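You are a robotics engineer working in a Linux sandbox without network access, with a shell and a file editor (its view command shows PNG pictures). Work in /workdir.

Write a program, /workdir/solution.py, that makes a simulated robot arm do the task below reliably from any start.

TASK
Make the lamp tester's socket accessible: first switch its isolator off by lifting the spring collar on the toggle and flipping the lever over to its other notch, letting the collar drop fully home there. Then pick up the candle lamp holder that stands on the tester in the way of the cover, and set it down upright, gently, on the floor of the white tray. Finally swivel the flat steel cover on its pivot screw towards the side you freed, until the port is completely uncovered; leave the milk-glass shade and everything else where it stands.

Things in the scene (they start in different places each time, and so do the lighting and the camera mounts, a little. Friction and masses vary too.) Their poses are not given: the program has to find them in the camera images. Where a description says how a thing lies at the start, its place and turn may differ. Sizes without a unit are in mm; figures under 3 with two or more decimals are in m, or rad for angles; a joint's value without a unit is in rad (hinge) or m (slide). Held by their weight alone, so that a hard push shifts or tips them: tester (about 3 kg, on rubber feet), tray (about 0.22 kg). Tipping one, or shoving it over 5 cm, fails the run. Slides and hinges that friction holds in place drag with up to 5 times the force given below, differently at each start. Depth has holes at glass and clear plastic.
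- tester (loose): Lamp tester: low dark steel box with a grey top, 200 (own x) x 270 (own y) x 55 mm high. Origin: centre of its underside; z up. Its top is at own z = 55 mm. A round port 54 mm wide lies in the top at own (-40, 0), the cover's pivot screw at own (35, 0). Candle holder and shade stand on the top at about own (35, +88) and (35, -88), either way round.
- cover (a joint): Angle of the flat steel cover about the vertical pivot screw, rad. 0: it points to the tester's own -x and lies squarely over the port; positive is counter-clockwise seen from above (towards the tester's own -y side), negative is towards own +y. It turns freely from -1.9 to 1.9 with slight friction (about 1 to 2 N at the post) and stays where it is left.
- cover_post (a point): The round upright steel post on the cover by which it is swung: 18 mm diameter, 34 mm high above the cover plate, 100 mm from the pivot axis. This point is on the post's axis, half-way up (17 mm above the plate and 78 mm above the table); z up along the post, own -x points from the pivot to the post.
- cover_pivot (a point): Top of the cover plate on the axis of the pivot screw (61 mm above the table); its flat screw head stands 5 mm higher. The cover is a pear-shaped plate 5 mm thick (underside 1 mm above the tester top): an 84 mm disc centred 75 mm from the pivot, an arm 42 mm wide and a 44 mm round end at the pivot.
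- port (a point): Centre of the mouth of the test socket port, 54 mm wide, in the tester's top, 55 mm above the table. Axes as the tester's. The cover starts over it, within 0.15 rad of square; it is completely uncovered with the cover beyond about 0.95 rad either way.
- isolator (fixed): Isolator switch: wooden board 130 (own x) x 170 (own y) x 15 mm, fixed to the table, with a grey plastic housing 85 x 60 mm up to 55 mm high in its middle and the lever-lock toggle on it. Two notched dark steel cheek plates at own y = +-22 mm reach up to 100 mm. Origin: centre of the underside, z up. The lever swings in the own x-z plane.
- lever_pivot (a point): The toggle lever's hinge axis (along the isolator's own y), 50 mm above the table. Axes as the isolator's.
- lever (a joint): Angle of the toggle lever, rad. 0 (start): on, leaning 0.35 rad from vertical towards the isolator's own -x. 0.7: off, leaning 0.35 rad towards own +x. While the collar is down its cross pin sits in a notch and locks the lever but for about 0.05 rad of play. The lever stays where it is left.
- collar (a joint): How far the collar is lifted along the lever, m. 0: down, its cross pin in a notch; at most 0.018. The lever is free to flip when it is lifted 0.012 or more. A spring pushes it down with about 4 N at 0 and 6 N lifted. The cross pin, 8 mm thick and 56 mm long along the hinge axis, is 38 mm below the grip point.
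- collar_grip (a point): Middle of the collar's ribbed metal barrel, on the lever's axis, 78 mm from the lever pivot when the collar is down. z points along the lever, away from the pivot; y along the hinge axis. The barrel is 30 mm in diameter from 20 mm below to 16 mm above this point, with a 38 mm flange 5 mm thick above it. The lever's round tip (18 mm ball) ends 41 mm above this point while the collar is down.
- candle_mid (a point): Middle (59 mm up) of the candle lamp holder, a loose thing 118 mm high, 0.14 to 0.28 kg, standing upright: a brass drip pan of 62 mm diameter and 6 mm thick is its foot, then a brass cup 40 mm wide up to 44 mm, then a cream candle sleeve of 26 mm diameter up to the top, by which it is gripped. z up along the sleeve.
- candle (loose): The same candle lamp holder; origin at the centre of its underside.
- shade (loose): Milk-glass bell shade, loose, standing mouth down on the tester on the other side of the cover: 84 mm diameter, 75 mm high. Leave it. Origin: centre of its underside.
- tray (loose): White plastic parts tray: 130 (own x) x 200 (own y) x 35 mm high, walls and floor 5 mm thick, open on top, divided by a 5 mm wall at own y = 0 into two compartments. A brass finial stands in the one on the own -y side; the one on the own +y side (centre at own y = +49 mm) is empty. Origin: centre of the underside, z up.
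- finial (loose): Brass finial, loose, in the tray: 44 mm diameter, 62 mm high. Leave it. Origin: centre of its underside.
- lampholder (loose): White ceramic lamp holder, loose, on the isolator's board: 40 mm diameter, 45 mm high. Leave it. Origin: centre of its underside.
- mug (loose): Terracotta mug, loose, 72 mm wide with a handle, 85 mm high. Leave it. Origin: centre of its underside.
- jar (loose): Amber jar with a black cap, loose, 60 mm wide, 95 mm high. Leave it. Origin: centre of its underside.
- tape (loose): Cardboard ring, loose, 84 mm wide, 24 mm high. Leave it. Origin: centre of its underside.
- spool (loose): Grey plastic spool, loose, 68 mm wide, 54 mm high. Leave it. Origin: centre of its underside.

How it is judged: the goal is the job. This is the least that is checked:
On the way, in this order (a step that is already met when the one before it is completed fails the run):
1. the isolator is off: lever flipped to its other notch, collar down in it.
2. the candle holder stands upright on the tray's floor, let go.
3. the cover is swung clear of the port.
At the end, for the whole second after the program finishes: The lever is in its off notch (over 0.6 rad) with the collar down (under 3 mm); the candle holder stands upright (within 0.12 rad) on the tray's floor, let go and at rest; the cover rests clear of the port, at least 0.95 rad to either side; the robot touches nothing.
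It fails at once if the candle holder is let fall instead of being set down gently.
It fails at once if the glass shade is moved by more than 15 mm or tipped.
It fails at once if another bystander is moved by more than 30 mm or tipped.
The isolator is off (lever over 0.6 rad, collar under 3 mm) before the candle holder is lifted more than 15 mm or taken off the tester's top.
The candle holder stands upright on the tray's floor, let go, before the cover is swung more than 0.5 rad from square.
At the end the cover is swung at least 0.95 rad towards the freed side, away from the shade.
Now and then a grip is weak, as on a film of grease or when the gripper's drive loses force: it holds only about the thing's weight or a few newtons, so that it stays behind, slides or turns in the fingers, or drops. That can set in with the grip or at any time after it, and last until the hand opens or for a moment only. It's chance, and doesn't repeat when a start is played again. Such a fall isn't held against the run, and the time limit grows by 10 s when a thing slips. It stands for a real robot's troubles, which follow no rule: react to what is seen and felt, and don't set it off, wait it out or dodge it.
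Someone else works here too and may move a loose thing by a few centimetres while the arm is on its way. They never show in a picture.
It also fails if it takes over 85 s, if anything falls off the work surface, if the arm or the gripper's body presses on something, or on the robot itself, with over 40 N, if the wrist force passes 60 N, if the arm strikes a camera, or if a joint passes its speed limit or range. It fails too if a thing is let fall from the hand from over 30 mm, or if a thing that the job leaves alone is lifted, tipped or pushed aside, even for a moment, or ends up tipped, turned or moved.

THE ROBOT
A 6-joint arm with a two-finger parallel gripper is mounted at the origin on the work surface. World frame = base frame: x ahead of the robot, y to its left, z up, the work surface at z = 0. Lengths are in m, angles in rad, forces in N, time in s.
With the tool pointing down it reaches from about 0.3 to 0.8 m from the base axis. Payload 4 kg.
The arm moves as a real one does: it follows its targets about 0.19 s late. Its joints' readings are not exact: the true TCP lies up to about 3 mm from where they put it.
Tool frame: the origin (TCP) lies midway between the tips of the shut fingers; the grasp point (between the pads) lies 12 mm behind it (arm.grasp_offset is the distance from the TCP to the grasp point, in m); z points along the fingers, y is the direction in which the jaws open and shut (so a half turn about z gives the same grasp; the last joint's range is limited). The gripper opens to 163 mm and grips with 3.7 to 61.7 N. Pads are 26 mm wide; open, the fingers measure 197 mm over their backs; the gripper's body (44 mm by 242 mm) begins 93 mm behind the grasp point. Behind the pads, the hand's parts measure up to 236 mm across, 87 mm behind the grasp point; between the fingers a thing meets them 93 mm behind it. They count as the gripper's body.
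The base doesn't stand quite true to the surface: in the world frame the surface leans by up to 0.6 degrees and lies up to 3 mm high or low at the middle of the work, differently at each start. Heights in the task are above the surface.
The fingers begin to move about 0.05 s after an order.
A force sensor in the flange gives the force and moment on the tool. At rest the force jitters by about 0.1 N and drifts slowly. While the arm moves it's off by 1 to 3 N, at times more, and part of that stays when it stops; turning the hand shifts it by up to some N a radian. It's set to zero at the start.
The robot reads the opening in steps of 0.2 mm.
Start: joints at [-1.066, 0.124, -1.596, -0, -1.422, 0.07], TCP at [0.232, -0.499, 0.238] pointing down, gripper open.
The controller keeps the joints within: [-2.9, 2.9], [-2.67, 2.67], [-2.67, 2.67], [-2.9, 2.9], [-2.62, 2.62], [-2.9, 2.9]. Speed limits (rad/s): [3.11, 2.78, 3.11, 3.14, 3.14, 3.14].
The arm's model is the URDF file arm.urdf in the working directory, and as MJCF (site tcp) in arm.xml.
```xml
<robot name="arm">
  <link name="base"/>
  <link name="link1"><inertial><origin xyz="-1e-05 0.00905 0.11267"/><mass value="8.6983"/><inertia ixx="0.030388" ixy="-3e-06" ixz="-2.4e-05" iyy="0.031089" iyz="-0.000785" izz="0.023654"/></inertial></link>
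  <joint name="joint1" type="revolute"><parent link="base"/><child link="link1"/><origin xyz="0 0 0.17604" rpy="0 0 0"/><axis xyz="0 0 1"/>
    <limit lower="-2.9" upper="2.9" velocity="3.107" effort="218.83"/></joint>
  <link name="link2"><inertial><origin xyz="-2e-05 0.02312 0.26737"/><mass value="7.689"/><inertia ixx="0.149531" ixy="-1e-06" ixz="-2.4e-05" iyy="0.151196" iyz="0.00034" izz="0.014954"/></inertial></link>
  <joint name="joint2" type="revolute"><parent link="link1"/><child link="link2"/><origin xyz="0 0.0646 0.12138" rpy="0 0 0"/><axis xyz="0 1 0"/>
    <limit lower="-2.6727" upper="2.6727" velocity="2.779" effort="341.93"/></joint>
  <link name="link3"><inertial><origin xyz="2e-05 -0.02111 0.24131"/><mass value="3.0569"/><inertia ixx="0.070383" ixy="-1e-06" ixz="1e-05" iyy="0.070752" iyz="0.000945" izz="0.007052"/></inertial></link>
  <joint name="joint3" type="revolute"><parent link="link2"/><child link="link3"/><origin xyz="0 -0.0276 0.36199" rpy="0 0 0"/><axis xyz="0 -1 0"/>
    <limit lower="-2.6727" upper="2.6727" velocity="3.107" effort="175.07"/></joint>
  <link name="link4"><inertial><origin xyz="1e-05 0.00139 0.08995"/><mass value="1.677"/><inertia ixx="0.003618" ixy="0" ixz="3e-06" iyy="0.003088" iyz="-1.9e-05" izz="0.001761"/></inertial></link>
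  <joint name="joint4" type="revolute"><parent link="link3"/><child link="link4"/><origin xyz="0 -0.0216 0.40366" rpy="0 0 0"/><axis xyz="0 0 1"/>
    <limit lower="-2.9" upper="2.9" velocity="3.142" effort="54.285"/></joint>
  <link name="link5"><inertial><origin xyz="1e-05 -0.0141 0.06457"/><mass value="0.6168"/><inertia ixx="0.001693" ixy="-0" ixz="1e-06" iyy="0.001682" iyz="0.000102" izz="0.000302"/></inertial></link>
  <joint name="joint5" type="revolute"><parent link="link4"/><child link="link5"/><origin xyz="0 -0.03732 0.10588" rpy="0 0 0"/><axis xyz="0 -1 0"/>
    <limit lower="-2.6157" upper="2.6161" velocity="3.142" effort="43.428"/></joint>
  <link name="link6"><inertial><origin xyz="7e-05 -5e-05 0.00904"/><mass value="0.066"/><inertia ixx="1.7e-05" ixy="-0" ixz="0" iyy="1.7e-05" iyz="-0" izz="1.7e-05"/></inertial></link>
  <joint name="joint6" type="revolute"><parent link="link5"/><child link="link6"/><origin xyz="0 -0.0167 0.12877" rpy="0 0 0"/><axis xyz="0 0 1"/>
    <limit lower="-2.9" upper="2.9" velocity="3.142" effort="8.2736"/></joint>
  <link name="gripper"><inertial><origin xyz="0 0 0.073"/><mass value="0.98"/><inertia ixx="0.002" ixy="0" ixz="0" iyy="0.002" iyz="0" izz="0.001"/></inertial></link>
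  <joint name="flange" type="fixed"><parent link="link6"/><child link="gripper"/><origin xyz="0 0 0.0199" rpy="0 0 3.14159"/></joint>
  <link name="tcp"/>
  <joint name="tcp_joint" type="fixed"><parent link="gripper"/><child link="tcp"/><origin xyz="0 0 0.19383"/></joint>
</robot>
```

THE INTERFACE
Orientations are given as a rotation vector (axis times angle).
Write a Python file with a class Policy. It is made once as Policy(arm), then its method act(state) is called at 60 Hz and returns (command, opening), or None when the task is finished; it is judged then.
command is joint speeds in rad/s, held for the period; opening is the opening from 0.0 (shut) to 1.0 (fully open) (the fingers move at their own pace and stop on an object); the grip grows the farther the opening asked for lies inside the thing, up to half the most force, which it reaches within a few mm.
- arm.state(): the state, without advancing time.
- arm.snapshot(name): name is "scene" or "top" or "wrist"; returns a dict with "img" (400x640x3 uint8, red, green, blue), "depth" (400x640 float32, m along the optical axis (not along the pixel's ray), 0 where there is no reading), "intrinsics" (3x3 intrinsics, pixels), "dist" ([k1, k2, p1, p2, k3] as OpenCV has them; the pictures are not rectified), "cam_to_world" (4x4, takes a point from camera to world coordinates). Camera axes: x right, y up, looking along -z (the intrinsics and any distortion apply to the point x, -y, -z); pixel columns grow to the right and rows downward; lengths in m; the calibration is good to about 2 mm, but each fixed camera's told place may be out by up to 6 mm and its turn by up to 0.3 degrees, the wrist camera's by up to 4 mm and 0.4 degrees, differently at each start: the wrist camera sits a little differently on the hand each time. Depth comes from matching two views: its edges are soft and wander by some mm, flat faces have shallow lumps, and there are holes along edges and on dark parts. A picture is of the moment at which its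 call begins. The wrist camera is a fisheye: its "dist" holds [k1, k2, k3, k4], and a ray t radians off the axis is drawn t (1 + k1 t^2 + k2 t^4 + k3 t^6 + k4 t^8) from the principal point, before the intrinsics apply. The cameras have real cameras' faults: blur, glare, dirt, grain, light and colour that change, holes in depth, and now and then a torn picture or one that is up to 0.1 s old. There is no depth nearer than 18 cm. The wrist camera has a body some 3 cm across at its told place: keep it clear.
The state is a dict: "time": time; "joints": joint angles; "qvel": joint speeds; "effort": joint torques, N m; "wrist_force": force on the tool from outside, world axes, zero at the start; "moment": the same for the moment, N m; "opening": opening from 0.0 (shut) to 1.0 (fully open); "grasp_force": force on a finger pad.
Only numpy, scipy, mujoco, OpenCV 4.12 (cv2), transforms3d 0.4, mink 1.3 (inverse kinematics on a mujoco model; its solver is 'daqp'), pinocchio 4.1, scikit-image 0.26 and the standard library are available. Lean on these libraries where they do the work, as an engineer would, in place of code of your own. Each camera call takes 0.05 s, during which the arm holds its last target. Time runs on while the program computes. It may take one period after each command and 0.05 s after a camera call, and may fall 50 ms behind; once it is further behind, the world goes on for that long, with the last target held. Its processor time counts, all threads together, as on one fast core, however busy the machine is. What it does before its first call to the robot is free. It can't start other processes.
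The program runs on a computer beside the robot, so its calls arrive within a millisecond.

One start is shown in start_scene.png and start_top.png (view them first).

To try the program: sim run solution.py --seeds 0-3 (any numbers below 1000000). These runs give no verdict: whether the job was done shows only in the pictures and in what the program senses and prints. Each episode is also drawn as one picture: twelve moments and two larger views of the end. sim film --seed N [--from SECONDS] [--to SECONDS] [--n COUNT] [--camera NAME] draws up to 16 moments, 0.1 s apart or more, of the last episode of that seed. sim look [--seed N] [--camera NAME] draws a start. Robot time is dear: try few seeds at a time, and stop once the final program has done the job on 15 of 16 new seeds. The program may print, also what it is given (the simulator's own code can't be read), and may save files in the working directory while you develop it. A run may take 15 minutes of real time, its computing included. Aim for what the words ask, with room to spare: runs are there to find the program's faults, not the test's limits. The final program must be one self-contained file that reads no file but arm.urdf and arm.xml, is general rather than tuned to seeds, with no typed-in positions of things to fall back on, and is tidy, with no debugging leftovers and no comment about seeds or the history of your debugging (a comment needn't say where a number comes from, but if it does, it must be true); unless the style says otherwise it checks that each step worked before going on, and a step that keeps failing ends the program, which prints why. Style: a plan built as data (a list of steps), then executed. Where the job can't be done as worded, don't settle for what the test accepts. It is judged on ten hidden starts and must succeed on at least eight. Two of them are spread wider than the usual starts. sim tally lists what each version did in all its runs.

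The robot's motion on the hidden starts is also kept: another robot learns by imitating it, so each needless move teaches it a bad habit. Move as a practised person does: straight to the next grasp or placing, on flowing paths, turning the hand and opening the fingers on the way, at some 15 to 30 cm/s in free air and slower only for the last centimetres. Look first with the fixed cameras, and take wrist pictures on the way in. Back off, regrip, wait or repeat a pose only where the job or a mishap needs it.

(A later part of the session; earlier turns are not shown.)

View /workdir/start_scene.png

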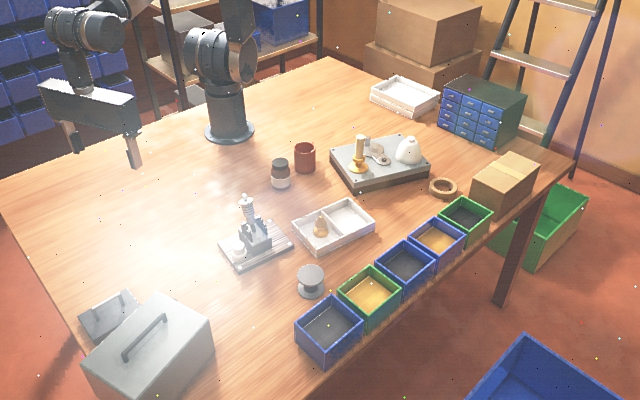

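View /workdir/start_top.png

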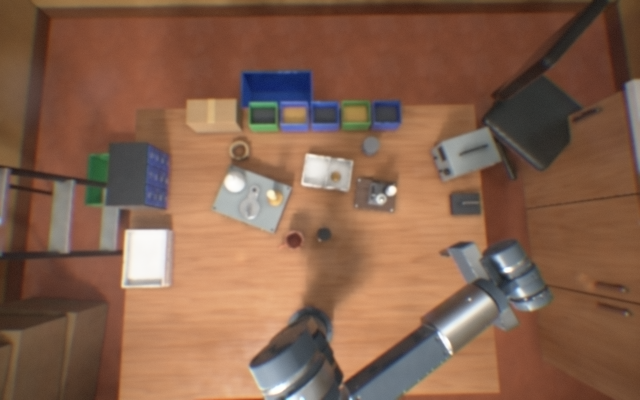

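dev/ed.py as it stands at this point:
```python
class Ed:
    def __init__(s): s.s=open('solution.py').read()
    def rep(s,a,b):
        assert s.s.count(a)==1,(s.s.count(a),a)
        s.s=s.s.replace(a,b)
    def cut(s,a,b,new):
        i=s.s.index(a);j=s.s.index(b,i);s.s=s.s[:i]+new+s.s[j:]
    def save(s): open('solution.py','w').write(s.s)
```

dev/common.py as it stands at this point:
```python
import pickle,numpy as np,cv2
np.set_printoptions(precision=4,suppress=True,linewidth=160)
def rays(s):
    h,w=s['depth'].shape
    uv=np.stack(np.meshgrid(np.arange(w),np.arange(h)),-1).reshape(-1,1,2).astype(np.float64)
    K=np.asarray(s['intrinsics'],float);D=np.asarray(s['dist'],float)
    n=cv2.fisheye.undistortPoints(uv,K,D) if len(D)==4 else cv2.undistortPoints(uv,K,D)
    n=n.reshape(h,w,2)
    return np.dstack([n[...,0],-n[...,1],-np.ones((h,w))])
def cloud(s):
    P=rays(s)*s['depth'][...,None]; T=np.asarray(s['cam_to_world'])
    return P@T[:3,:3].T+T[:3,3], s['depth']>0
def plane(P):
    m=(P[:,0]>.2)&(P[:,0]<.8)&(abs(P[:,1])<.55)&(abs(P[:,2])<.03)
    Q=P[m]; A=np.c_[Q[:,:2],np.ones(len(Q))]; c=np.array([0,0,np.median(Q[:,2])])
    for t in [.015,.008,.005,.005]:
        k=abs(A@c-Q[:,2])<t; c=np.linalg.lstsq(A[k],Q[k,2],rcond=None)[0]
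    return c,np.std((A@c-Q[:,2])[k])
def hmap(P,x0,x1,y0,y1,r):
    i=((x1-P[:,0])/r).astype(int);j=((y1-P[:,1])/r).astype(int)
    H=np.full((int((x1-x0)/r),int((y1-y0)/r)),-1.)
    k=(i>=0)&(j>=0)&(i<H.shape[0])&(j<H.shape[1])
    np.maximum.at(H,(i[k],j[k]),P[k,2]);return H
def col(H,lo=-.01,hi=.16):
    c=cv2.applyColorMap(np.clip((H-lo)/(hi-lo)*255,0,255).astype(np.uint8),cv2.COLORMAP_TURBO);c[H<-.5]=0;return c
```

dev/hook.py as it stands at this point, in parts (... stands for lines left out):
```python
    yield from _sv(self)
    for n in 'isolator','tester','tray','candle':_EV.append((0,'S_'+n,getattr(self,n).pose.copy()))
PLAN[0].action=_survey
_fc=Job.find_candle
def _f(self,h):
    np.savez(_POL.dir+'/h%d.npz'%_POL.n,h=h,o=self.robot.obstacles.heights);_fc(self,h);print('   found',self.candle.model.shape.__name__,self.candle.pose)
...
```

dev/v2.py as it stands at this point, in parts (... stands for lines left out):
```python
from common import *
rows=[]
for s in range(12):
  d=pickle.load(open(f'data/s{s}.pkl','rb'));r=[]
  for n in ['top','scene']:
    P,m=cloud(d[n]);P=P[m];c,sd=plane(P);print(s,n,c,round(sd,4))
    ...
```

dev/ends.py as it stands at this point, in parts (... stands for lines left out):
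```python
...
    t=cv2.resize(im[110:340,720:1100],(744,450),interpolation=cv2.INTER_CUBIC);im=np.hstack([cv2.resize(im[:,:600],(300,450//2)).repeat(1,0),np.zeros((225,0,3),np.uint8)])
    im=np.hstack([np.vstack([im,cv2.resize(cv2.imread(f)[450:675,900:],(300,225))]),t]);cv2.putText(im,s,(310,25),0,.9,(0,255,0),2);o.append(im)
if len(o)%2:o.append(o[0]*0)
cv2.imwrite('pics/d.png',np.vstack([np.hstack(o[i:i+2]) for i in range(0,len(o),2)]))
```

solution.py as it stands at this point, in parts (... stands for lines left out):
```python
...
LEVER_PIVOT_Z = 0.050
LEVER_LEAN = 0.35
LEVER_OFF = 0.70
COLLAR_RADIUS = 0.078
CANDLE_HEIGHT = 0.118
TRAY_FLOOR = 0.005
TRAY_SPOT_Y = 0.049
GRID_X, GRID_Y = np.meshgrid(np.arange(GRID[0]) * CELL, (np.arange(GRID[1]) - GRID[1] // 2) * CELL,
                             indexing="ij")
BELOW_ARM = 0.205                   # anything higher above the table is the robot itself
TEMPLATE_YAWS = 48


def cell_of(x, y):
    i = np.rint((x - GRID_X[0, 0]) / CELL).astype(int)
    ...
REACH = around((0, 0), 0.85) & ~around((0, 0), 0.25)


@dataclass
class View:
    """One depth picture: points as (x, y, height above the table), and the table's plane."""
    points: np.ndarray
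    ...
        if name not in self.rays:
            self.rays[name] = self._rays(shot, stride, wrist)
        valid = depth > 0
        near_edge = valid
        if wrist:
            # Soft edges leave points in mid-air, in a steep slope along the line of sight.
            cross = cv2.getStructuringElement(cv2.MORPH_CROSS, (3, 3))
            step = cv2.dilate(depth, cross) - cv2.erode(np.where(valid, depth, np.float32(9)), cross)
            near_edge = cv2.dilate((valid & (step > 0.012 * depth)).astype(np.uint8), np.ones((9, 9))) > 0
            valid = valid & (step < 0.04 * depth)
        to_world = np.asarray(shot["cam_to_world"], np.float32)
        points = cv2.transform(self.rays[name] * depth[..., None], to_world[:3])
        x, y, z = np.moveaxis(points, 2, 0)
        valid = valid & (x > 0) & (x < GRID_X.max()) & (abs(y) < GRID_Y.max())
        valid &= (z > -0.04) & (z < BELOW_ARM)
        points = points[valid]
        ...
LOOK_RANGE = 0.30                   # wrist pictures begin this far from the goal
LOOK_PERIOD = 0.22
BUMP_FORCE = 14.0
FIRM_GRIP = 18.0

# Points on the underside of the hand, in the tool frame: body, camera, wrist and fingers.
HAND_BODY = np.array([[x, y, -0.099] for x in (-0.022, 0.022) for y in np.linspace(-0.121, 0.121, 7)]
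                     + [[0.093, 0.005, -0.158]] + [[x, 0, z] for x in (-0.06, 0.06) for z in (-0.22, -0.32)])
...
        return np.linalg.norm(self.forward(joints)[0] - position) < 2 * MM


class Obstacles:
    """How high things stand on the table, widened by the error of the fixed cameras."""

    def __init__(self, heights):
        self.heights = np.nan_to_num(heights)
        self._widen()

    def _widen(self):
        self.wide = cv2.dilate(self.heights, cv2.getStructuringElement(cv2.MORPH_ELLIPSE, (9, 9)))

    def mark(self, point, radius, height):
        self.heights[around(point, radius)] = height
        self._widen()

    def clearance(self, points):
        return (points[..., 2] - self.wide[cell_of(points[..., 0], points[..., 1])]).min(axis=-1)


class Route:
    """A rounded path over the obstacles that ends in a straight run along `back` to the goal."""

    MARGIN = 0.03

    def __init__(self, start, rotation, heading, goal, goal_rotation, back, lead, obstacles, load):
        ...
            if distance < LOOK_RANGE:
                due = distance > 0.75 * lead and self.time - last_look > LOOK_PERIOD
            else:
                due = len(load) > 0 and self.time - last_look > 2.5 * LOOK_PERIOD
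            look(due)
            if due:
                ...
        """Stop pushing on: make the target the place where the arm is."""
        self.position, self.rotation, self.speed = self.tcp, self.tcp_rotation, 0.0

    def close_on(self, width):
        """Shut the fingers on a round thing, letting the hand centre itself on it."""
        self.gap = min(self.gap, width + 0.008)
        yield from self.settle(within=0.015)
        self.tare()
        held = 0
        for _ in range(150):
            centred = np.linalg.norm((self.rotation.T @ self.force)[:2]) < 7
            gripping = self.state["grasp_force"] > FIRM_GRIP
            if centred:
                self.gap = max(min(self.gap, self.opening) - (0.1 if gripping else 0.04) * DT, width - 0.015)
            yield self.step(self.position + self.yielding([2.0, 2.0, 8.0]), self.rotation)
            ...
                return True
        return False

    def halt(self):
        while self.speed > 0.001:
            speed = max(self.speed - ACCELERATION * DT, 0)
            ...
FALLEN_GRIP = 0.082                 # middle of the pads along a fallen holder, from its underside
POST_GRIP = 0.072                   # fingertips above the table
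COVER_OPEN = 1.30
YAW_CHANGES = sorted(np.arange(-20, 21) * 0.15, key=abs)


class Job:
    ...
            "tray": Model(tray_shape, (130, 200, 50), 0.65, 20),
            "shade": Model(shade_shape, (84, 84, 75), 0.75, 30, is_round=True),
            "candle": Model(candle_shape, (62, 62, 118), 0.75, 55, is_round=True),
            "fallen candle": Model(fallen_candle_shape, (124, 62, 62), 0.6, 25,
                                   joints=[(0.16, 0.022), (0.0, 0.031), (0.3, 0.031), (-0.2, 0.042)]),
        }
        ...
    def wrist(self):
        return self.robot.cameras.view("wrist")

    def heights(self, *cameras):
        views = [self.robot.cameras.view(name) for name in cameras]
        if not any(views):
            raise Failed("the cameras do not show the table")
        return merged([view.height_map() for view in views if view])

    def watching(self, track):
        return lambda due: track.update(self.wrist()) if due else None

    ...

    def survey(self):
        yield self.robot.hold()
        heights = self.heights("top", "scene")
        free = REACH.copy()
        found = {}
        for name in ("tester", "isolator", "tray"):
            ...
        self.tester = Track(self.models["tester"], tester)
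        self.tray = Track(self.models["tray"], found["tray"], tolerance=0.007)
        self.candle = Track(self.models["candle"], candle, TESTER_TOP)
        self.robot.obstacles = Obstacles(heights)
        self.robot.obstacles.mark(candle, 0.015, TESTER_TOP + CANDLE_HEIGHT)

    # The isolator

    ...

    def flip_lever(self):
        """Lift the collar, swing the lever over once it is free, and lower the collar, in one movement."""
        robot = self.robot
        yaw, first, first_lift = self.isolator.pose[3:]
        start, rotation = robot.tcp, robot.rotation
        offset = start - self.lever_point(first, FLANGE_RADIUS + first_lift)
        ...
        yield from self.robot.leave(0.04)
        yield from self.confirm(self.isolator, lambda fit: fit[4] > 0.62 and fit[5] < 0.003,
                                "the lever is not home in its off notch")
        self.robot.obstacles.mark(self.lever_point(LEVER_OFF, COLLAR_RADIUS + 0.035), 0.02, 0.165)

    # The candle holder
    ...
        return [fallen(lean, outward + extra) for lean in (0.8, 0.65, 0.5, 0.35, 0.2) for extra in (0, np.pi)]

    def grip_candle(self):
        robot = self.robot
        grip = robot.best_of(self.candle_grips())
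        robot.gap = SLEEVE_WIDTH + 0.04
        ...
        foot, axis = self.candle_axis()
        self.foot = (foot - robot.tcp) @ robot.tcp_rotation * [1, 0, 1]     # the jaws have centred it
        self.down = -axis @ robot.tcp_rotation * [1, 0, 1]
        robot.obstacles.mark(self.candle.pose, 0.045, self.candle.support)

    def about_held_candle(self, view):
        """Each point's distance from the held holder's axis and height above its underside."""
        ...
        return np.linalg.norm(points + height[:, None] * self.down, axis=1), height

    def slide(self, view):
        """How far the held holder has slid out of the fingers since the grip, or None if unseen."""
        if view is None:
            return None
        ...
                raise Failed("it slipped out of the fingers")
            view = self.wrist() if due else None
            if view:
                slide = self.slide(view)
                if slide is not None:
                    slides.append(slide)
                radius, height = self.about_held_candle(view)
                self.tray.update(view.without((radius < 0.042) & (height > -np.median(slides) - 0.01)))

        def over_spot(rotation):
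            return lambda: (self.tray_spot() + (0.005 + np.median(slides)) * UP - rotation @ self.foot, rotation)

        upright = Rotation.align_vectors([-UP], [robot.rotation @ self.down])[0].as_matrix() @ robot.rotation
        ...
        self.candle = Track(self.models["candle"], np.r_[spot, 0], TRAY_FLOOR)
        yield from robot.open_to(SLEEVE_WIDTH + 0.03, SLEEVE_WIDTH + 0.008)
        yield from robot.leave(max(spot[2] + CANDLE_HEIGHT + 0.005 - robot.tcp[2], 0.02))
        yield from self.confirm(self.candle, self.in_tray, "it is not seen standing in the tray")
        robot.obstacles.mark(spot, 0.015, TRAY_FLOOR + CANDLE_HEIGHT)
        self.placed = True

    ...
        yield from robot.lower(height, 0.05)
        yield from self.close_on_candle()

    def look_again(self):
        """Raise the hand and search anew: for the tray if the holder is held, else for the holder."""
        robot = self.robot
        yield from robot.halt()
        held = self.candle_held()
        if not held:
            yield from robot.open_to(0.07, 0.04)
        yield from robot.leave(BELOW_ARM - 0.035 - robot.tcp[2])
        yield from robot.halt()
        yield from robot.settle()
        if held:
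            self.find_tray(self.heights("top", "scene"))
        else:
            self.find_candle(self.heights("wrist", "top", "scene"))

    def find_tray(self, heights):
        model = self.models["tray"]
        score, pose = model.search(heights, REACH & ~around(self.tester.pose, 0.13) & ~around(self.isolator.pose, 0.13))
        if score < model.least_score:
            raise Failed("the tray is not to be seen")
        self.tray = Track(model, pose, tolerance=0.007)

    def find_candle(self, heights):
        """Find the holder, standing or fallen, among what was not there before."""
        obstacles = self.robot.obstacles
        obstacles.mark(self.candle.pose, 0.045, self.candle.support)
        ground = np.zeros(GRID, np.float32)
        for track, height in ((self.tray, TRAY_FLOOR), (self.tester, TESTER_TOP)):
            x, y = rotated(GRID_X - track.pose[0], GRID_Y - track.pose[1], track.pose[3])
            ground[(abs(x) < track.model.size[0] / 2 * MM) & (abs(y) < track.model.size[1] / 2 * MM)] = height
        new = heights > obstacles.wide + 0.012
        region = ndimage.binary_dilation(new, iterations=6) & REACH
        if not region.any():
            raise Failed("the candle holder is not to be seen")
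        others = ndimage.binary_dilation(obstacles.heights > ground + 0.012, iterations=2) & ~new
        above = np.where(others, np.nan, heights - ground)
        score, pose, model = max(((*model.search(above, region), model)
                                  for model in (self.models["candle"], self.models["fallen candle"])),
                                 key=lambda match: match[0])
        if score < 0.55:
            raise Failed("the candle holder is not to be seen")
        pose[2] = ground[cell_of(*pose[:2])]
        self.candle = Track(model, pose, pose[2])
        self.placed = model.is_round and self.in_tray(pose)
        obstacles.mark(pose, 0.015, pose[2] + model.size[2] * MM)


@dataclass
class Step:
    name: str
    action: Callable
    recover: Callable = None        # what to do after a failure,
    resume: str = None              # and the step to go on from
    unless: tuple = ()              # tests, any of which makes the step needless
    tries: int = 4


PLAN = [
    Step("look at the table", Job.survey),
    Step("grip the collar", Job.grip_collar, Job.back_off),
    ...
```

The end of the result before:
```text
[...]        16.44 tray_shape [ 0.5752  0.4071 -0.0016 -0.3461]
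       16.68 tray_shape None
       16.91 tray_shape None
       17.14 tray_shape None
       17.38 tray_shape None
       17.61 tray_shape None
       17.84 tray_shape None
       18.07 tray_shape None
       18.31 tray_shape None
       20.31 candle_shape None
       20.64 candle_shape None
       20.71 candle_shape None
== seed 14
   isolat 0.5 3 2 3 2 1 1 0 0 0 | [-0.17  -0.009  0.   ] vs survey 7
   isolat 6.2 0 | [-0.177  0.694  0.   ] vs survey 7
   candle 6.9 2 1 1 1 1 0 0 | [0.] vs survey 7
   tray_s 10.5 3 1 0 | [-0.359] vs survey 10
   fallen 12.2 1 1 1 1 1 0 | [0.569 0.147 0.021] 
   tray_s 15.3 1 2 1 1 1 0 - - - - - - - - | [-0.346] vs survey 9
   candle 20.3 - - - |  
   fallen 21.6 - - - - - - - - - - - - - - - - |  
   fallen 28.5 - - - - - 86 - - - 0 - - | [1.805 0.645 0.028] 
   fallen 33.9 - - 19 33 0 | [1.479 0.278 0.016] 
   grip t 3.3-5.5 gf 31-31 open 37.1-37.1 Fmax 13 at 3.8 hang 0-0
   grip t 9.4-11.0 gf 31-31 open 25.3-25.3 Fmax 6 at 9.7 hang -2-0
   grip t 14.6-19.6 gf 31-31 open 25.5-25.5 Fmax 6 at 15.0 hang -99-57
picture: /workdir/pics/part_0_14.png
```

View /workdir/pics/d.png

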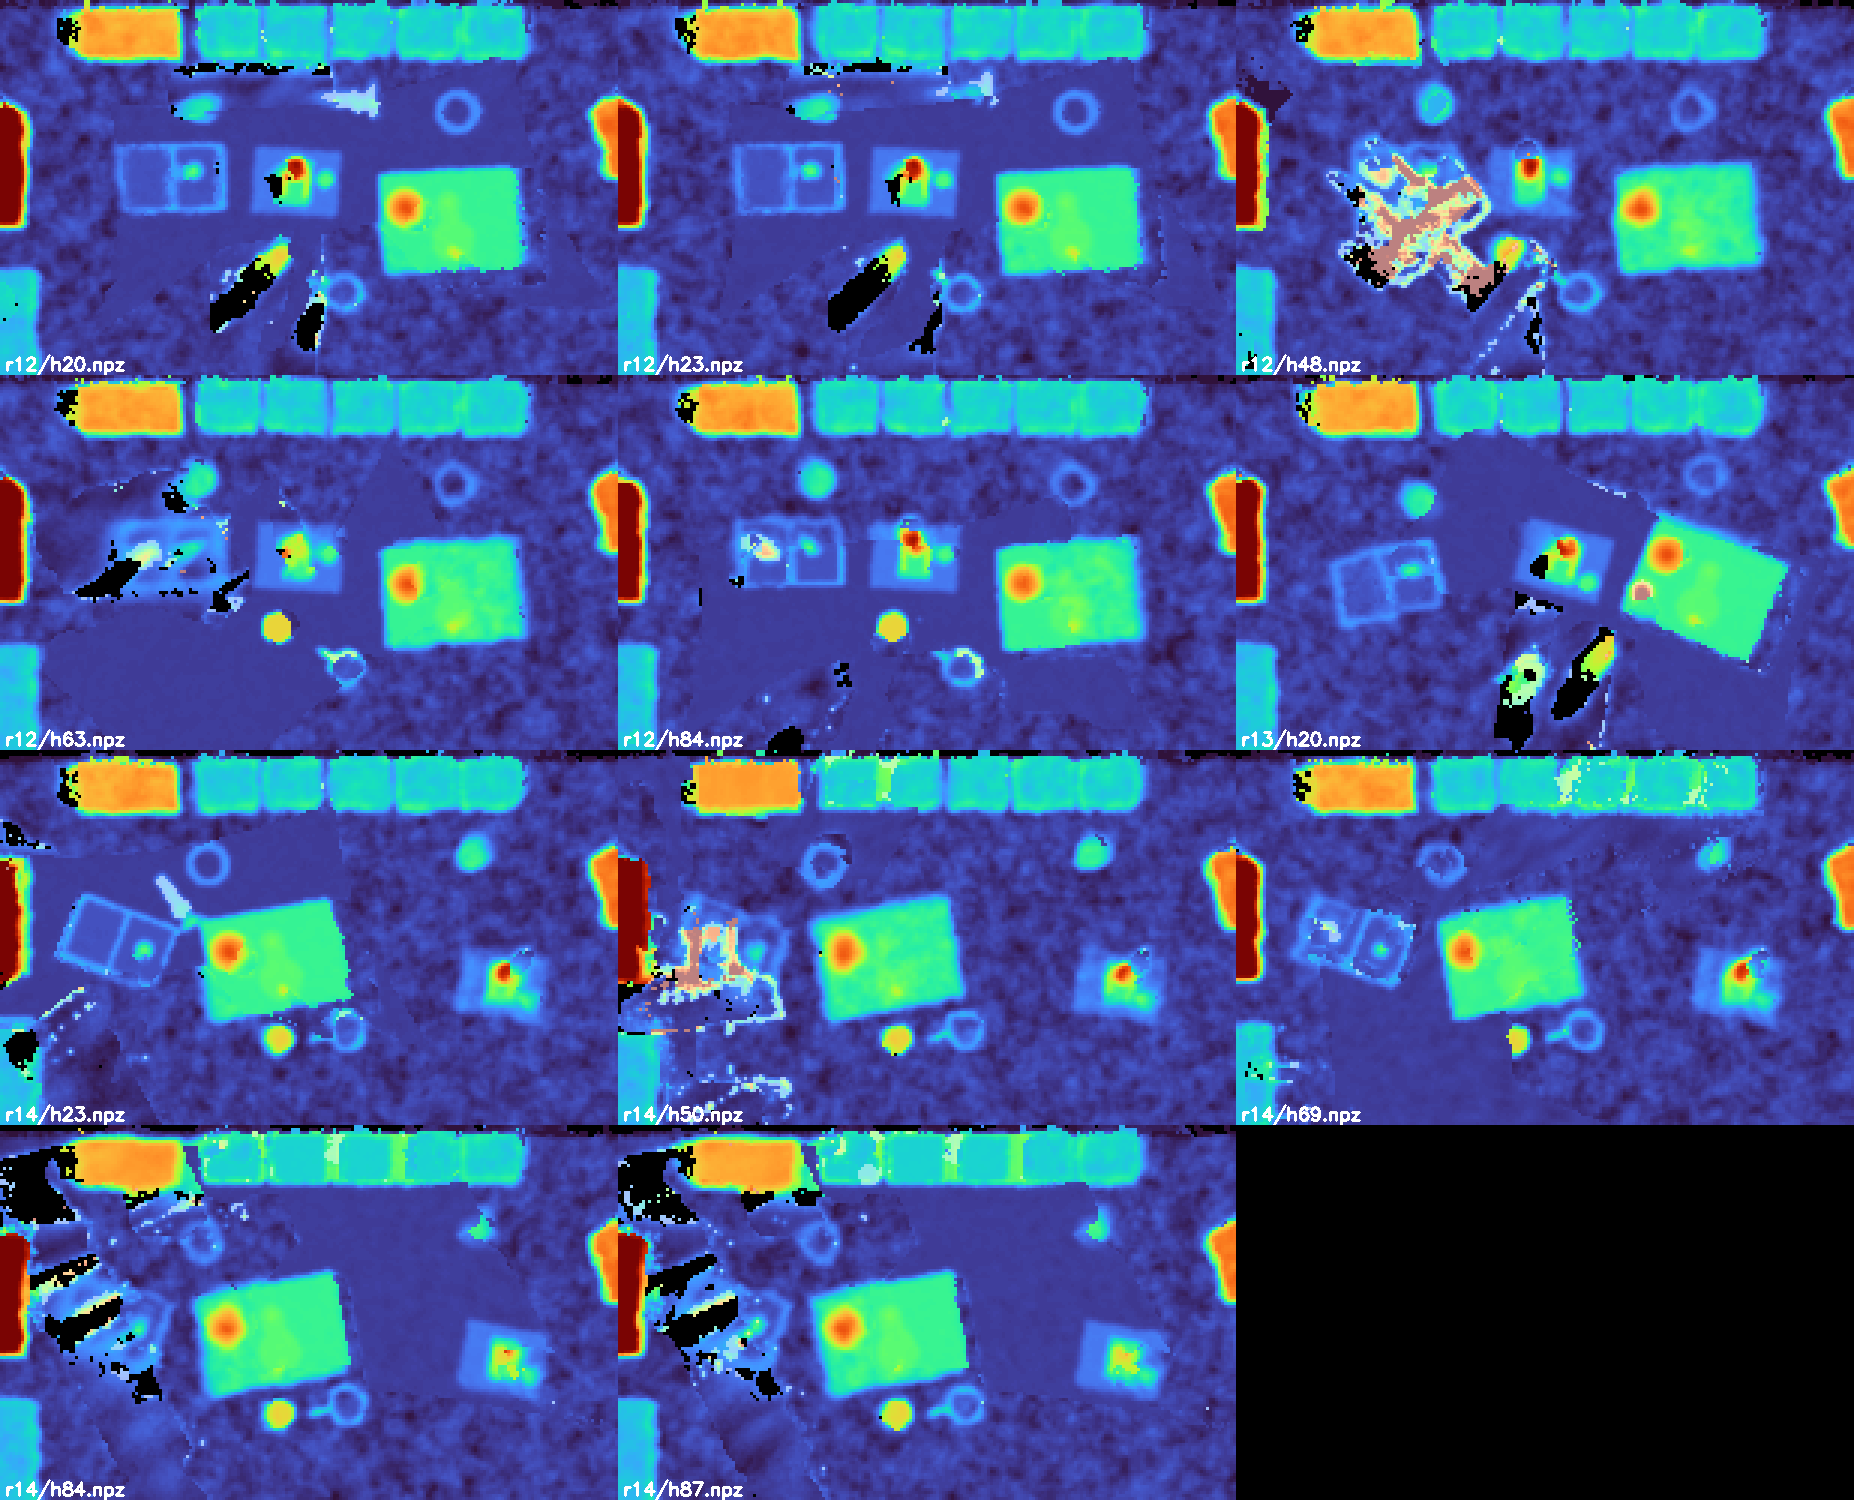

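```bash
cd /workdir; cat > dev/e4.py <<'E'
from ed import *
e=Ed()
e.cut('''        near_edge = valid
        if wrist:''','''        to_world =''','''        # Soft edges leave points in mid-air, in a steep slope along the line of sight.
        cross = cv2.getStructuringElement(cv2.MORPH_CROSS, (3, 3))
        step = cv2.dilate(depth, cross) - cv2.erode(np.where(valid, depth, np.float32(9)), cross)
        near_edge = cv2.dilate((valid & (step > 0.012 * depth)).astype(np.uint8), np.ones((9, 9))) > 0
        valid &= step < STEEPEST[name] * depth
''')
e.rep("TEMPLATE_YAWS = 48\n",'''TEMPLATE_YAWS = 48
STEEPEST = {"wrist": 0.04, "scene": 0.025, "top": 1.0}  # depth step across a pixel, as a share of depth
''')
e.rep("valid = valid & (x > 0)","valid &= (x > 0)")
e.cut("class Obstacles:","    def clearance(",'''class Obstacles:
    """How high things stand on the table, widened by the error of the fixed cameras.
    Things that the job moves are kept apart from the rest, as named marks."""

    def __init__(self, heights):
        self.heights = np.nan_to_num(heights)
        self.marks = {}
        self.wide = self.widened(self.heights)

    @staticmethod
    def widened(heights):
        return cv2.dilate(heights, cv2.getStructuringElement(cv2.MORPH_ELLIPSE, (9, 9)))

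    def mark(self, name, top=None):
        """Note where the top of a slim thing now is; None if it is gone."""
        self.marks[name] = 0.0 if top is None else np.float32(top[2]) * around(top, 0.018)
        heights = self.heights
        for mark in self.marks.values():
            heights = np.maximum(heights, mark)
        self.wide = self.widened(heights)

''')
e.cut("    def heights(self","    def watching",'''    def height_maps(self, *cameras):
        views = [self.robot.cameras.view(name) for name in cameras]
        if not any(views):
            raise Failed("the cameras do not show the table")
        return [view.height_map() for view in views if view]

''')
e.rep('''        heights = self.heights("top", "scene")
        free''','''        maps = self.height_maps("top", "scene")
        heights = merged(maps)
        free''')
e.rep('''        self.robot.obstacles = Obstacles(heights)
        self.robot.obstacles.mark(candle, 0.015, TESTER_TOP + CANDLE_HEIGHT)
''','''        highest = np.fmax.reduce(maps)
        highest[around(candle, 0.05)] = TESTER_TOP
        self.robot.obstacles = Obstacles(highest)
        self.robot.obstacles.mark("candle", candle[:3] + CANDLE_HEIGHT * UP)
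        self.robot.obstacles.mark("lever", self.lever_point(0, LEVER_LENGTH))
''')
e.rep("self.robot.obstacles.mark(self.lever_point(LEVER_OFF, COLLAR_RADIUS + 0.035), 0.02, 0.165)",'self.robot.obstacles.mark("lever", self.lever_point(LEVER_OFF, LEVER_LENGTH))')
e.rep("COLLAR_RADIUS = 0.078\n","LEVER_LENGTH = 0.119\nCOLLAR_RADIUS = 0.078\n")
e.rep('''[1, 0, 1]
        robot.obstacles.mark(self.candle.pose, 0.045, self.candle.support)''','''[1, 0, 1]
        robot.obstacles.mark("candle")''')
e.rep("robot.obstacles.mark(spot, 0.015, TRAY_FLOOR + CANDLE_HEIGHT)",'robot.obstacles.mark("candle", spot + CANDLE_HEIGHT * UP)')
e.rep('''        robot = self.robot
        slides = deque([0.0, 0.0], maxlen=3)
''','''        robot = self.robot
''')
e.rep('''                slide = self.slide(view)
                if slide is not None:
                    slides.append(slide)
''','''                self.foot = self.foot + (self.slide(view) or 0.0) * self.down
''')
e.rep("(height > -np.median(slides) - 0.01)","(height > -0.01)")
e.rep("(0.005 + np.median(slides)) * UP","0.005 * UP")
e.rep("has slid out of the fingers since the grip, or","has slid from where it is thought to be, or")
e.rep("2.5 * LOOK_PERIOD","1.8 * LOOK_PERIOD")
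e.rep('''        yield from self.confirm(self.candle, self.in_tray''','''        yield from robot.point_down()
        yield from self.confirm(self.candle, self.in_tray''')
e.rep('''    def halt(self):''','''    def point_down(self):
        """Bring a slanted hand upright, high enough to look down on things."""
        if self.rotation[2, 2] < -0.99:
            return
        yield from self.halt()
        start, rotation = self.position, self.rotation
        above = np.r_[start[:2], max(start[2], BELOW_ARM + 0.01)]
        radial = np.arctan2(start[1], start[0])
        _, upright = self.best_of([lambda yaw=radial + change: (above, hand_pose(yaw)) for change in YAW_CHANGES])()
        turning = Rotation.from_matrix(upright @ rotation.T).as_rotvec()
        duration = 0.5 + np.linalg.norm(turning) / TURN_RATE
        for t in np.arange(0, duration + DT, DT):
            u = ease(t / duration)
            yield self.step(start + u * (above - start), Rotation.from_rotvec(u * turning).as_matrix() @ rotation)
        yield from self.settle(within=0.03)

    def halt(self):''')
e.rep("YAW_CHANGES = sorted(np.arange(-20, 21) * 0.15, key=abs)\n","")
e.rep("FIRM_GRIP = 18.0\n","FIRM_GRIP = 18.0\nYAW_CHANGES = sorted(np.arange(-20, 21) * 0.15, key=abs)\n")
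e.rep('''    def close_on(self, width):
        """Shut the fingers on a round thing, letting the hand centre itself on it."""
''','''    def close_on(self, width):
        """Grip a round thing; a grip that feels weak is taken afresh, once."""
        yield from self._squeeze(width)
        if self.state["grasp_force"] < FIRM_GRIP:
            yield from self.open_to(width + 0.018, width + 0.012)
            yield from self._squeeze(width)

    def _squeeze(self, width):
        """Shut the fingers, letting the hand centre itself on what is between them."""
''')
e.cut("    def look_again(","@dataclass\nclass Step",'''    def look_again(self):
        """Raise the hand and search anew: for the tray if the holder is held, else for the holder."""
        robot = self.robot
        yield from robot.halt()
        held = self.candle_held()
        if not held:
            yield from robot.open_to(0.07, 0.04)
        yield from robot.leave(BELOW_ARM - 0.04 - robot.tcp[2])
        yield from robot.halt()
        if held:
            self.find_tray()
            return
        yield from robot.point_down()
        yield from robot.settle()
        before = None
        for _ in range(8):          # until it has stopped rolling
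            found = self.find_candle()
            if found and before and np.linalg.norm(found.pose[:2] - before.pose[:2]) < 0.01:
                self.candle = found
                self.placed = found.model.is_round and self.in_tray(found.pose)
                robot.obstacles.mark("candle", found.pose[:3] + found.model.size[2] * MM * UP)
                return
            before = found
            for _ in range(12):
                yield robot.hold()
        raise Failed("the candle holder is not to be seen at rest")

    def find_tray(self):
        model = self.models["tray"]
        score, pose = model.search(merged(self.height_maps("top", "scene")), around(self.tray.pose, 0.15))
        if score < model.least_score:
            raise Failed("the tray is not to be seen")
        self.tray = Track(model, pose, tolerance=0.007)

    def find_candle(self):
        """A track of the holder, standing or fallen, among what is new near the hand; or None."""
        heights, before = merged(self.height_maps("wrist", "top", "scene")), self.robot.obstacles.heights
        ground = np.zeros(GRID, np.float32)
        for track, height in ((self.tray, TRAY_FLOOR), (self.tester, TESTER_TOP)):
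            x, y = rotated(GRID_X - track.pose[0], GRID_Y - track.pose[1], track.pose[3])
            ground[(abs(x) < track.model.size[0] / 2 * MM) & (abs(y) < track.model.size[1] / 2 * MM)] = height
        new = heights > ndimage.maximum_filter(before, 5) + 0.012
        region = ndimage.binary_dilation(ndimage.binary_opening(new, np.ones((2, 2))), iterations=5)
        region &= REACH & around(self.robot.tcp, 0.45)
        if not region.any():
            return None
        others = ndimage.binary_dilation(before > ground + 0.012, iterations=2) & ~new
        above = np.where(others, np.nan, heights - ground)
        score, pose, model = max(((*model.search(above, region), model)
                                  for model in (self.models["candle"], self.models["fallen candle"])),
                                 key=lambda match: match[0])
        if score < 0.7:
            return None
        pose[2] = ground[cell_of(*pose[:2])]
        return Track(model, pose, pose[2])


''')
e.rep("(124, 62, 62), 0.6, 25","(124, 62, 62), 0.65, 25")
e.save()
h=open('dev/hook.py').read()
h=h[:h.index("_fc=Job.find_candle")]+'''_fc=Job.find_candle;_se=Model.search;_SC=[]
def _s2(self,*a,**k):
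    r=_se(self,*a,**k);_SC.append(round(float(r[0]),2));return r
Model.search=_s2
def _f(self):
    _SC.clear();r=_fc(self);print('   found',_SC,r and r.pose);return r
Job.find_candle=_f
'''
open('dev/hook.py','w').write(h)
E
python dev/e4.py
cat > dev/drop.py <<'E'

# fault injection: lose the candle once, part way through the carry
_act=Policy.act;_D={'t0':None}
def _a(s,st):
    r=_act(s,st)
    if r is None: return r
    if _D['t0'] is None and s.job.foot is not None: _D['t0']=st['time']
    if _D['t0'] is not None and DELAY<st['time']-_D['t0']<DELAY+.3: return r[0],.17
    return r
Policy.act=_a
DELAY=1.6
E
cat > dev/weak.py <<'E'

# fault injection: the first grip on each thing has no friction to speak of, though it feels firm
_act=Policy.act;_W={'n':0,'on':False,'done':set()}
def _a(s,st):
    R=s.robot;w={23:38,11:26}.get(round(R.gap*1000))
    weak=w and w not in _W['done'] and abs(st['opening']*163-w)<3
    if weak: _W['on']=w
    if _W['on'] and R.gap*1000>_W['on']: _W['done'].add(_W['on']);_W['on']=False;weak=False
    if weak: st=dict(st,grasp_force=30.)
    r=_act(s,st)
    if r is None or not weak: return r
    return r[0],(w-.2)/163
Policy.act=_a
E
cat > dev/t3.py <<'E'
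import sys,glob,pickle;sys.path.insert(0,'.')
from solution import *
from common import col
class A:
    def snapshot(s,n): return s.d[n]
a=A();job=Job(Robot(a));ims=[]
for s in range(12):
    a.d=pickle.load(open(f'data/s{s}.pkl','rb'));job.robot.cameras.rays={};job.robot.sense(a.d['st']);list(job.survey())
    print(s,job.freed_side,job.tray.pose.round(3),job.tester.pose.round(3),job.isolator.pose.round(3))
    ims.append(cv2.resize(col(job.robot.obstacles.heights)[::-1,::-1][:135,10:-10],None,fx=2.5,fy=2.5,interpolation=0))
cv2.imwrite('pics/d.png',np.vstack([np.hstack(ims[i:i+3]) for i in range(0,12,3)]))
E
python dev/t3.py
```

View /workdir/pics/d.png

```text
0 -1 [ 0.504  0.408  0.    -0.393] [ 0.402 -0.366  0.    -0.785  0.   ] [ 0.534 -0.006  0.     0.     0.     0.   ]
1 1 [0.522 0.264 0.    0.   ] [ 0.606 -0.048  0.    -0.131  0.   ] [ 0.45  -0.426  0.    -0.262  0.     0.   ]
2 -1 [ 0.522 -0.27   0.    -0.262] [0.576 0.306 0.    0.    0.   ] [ 0.714 -0.09   0.    -0.524  0.     0.   ]
3 1 [0.534 0.384 0.    0.   ] [ 0.63  -0.078  0.    -0.262  0.   ] [ 0.414 -0.438  0.    -0.916  0.     0.   ]
4 -1 [ 0.504 -0.348  0.     0.   ] [0.498 0.306 0.    0.    0.   ] [ 0.702 -0.102  0.    -0.524  0.     0.   ]
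5 -1 [ 0.54   0.024  0.    -0.131] [ 0.486 -0.384  0.     0.     0.   ] [ 0.564  0.402  0.    -0.524  0.     0.   ]
6 1 [ 0.66  -0.066  0.     0.262] [ 0.498 -0.378  0.    -0.131  0.   ] [ 0.594  0.366  0.    -0.131  0.     0.   ]
7 1 [ 0.534  0.384  0.    -0.131] [ 0.474 -0.432  0.    -0.131  0.   ] [0.588 0.132 0.    0.654 0.    0.   ]
8 -1 [ 0.546 -0.072  0.    -0.262] [0.54  0.3   0.    0.131 0.   ] [ 0.45  -0.372  0.    -0.262  0.     0.   ]
9 -1 [ 0.414  0.264  0.    -0.262] [ 0.414 -0.288  0.    -0.131  0.   ] [0.648 0.048 0.    0.524 0.    0.   ]
10 -1 [ 0.516  0.396  0.    -0.131] [ 0.57  -0.24   0.     0.131  0.   ] [0.522 0.06  0.    0.916 0.    0.   ]
11 1 [ 0.594 -0.072  0.     0.   ] [ 0.426  0.3    0.    -0.654  0.   ] [ 0.45  -0.456  0.    -0.262  0.     0.   ]
```

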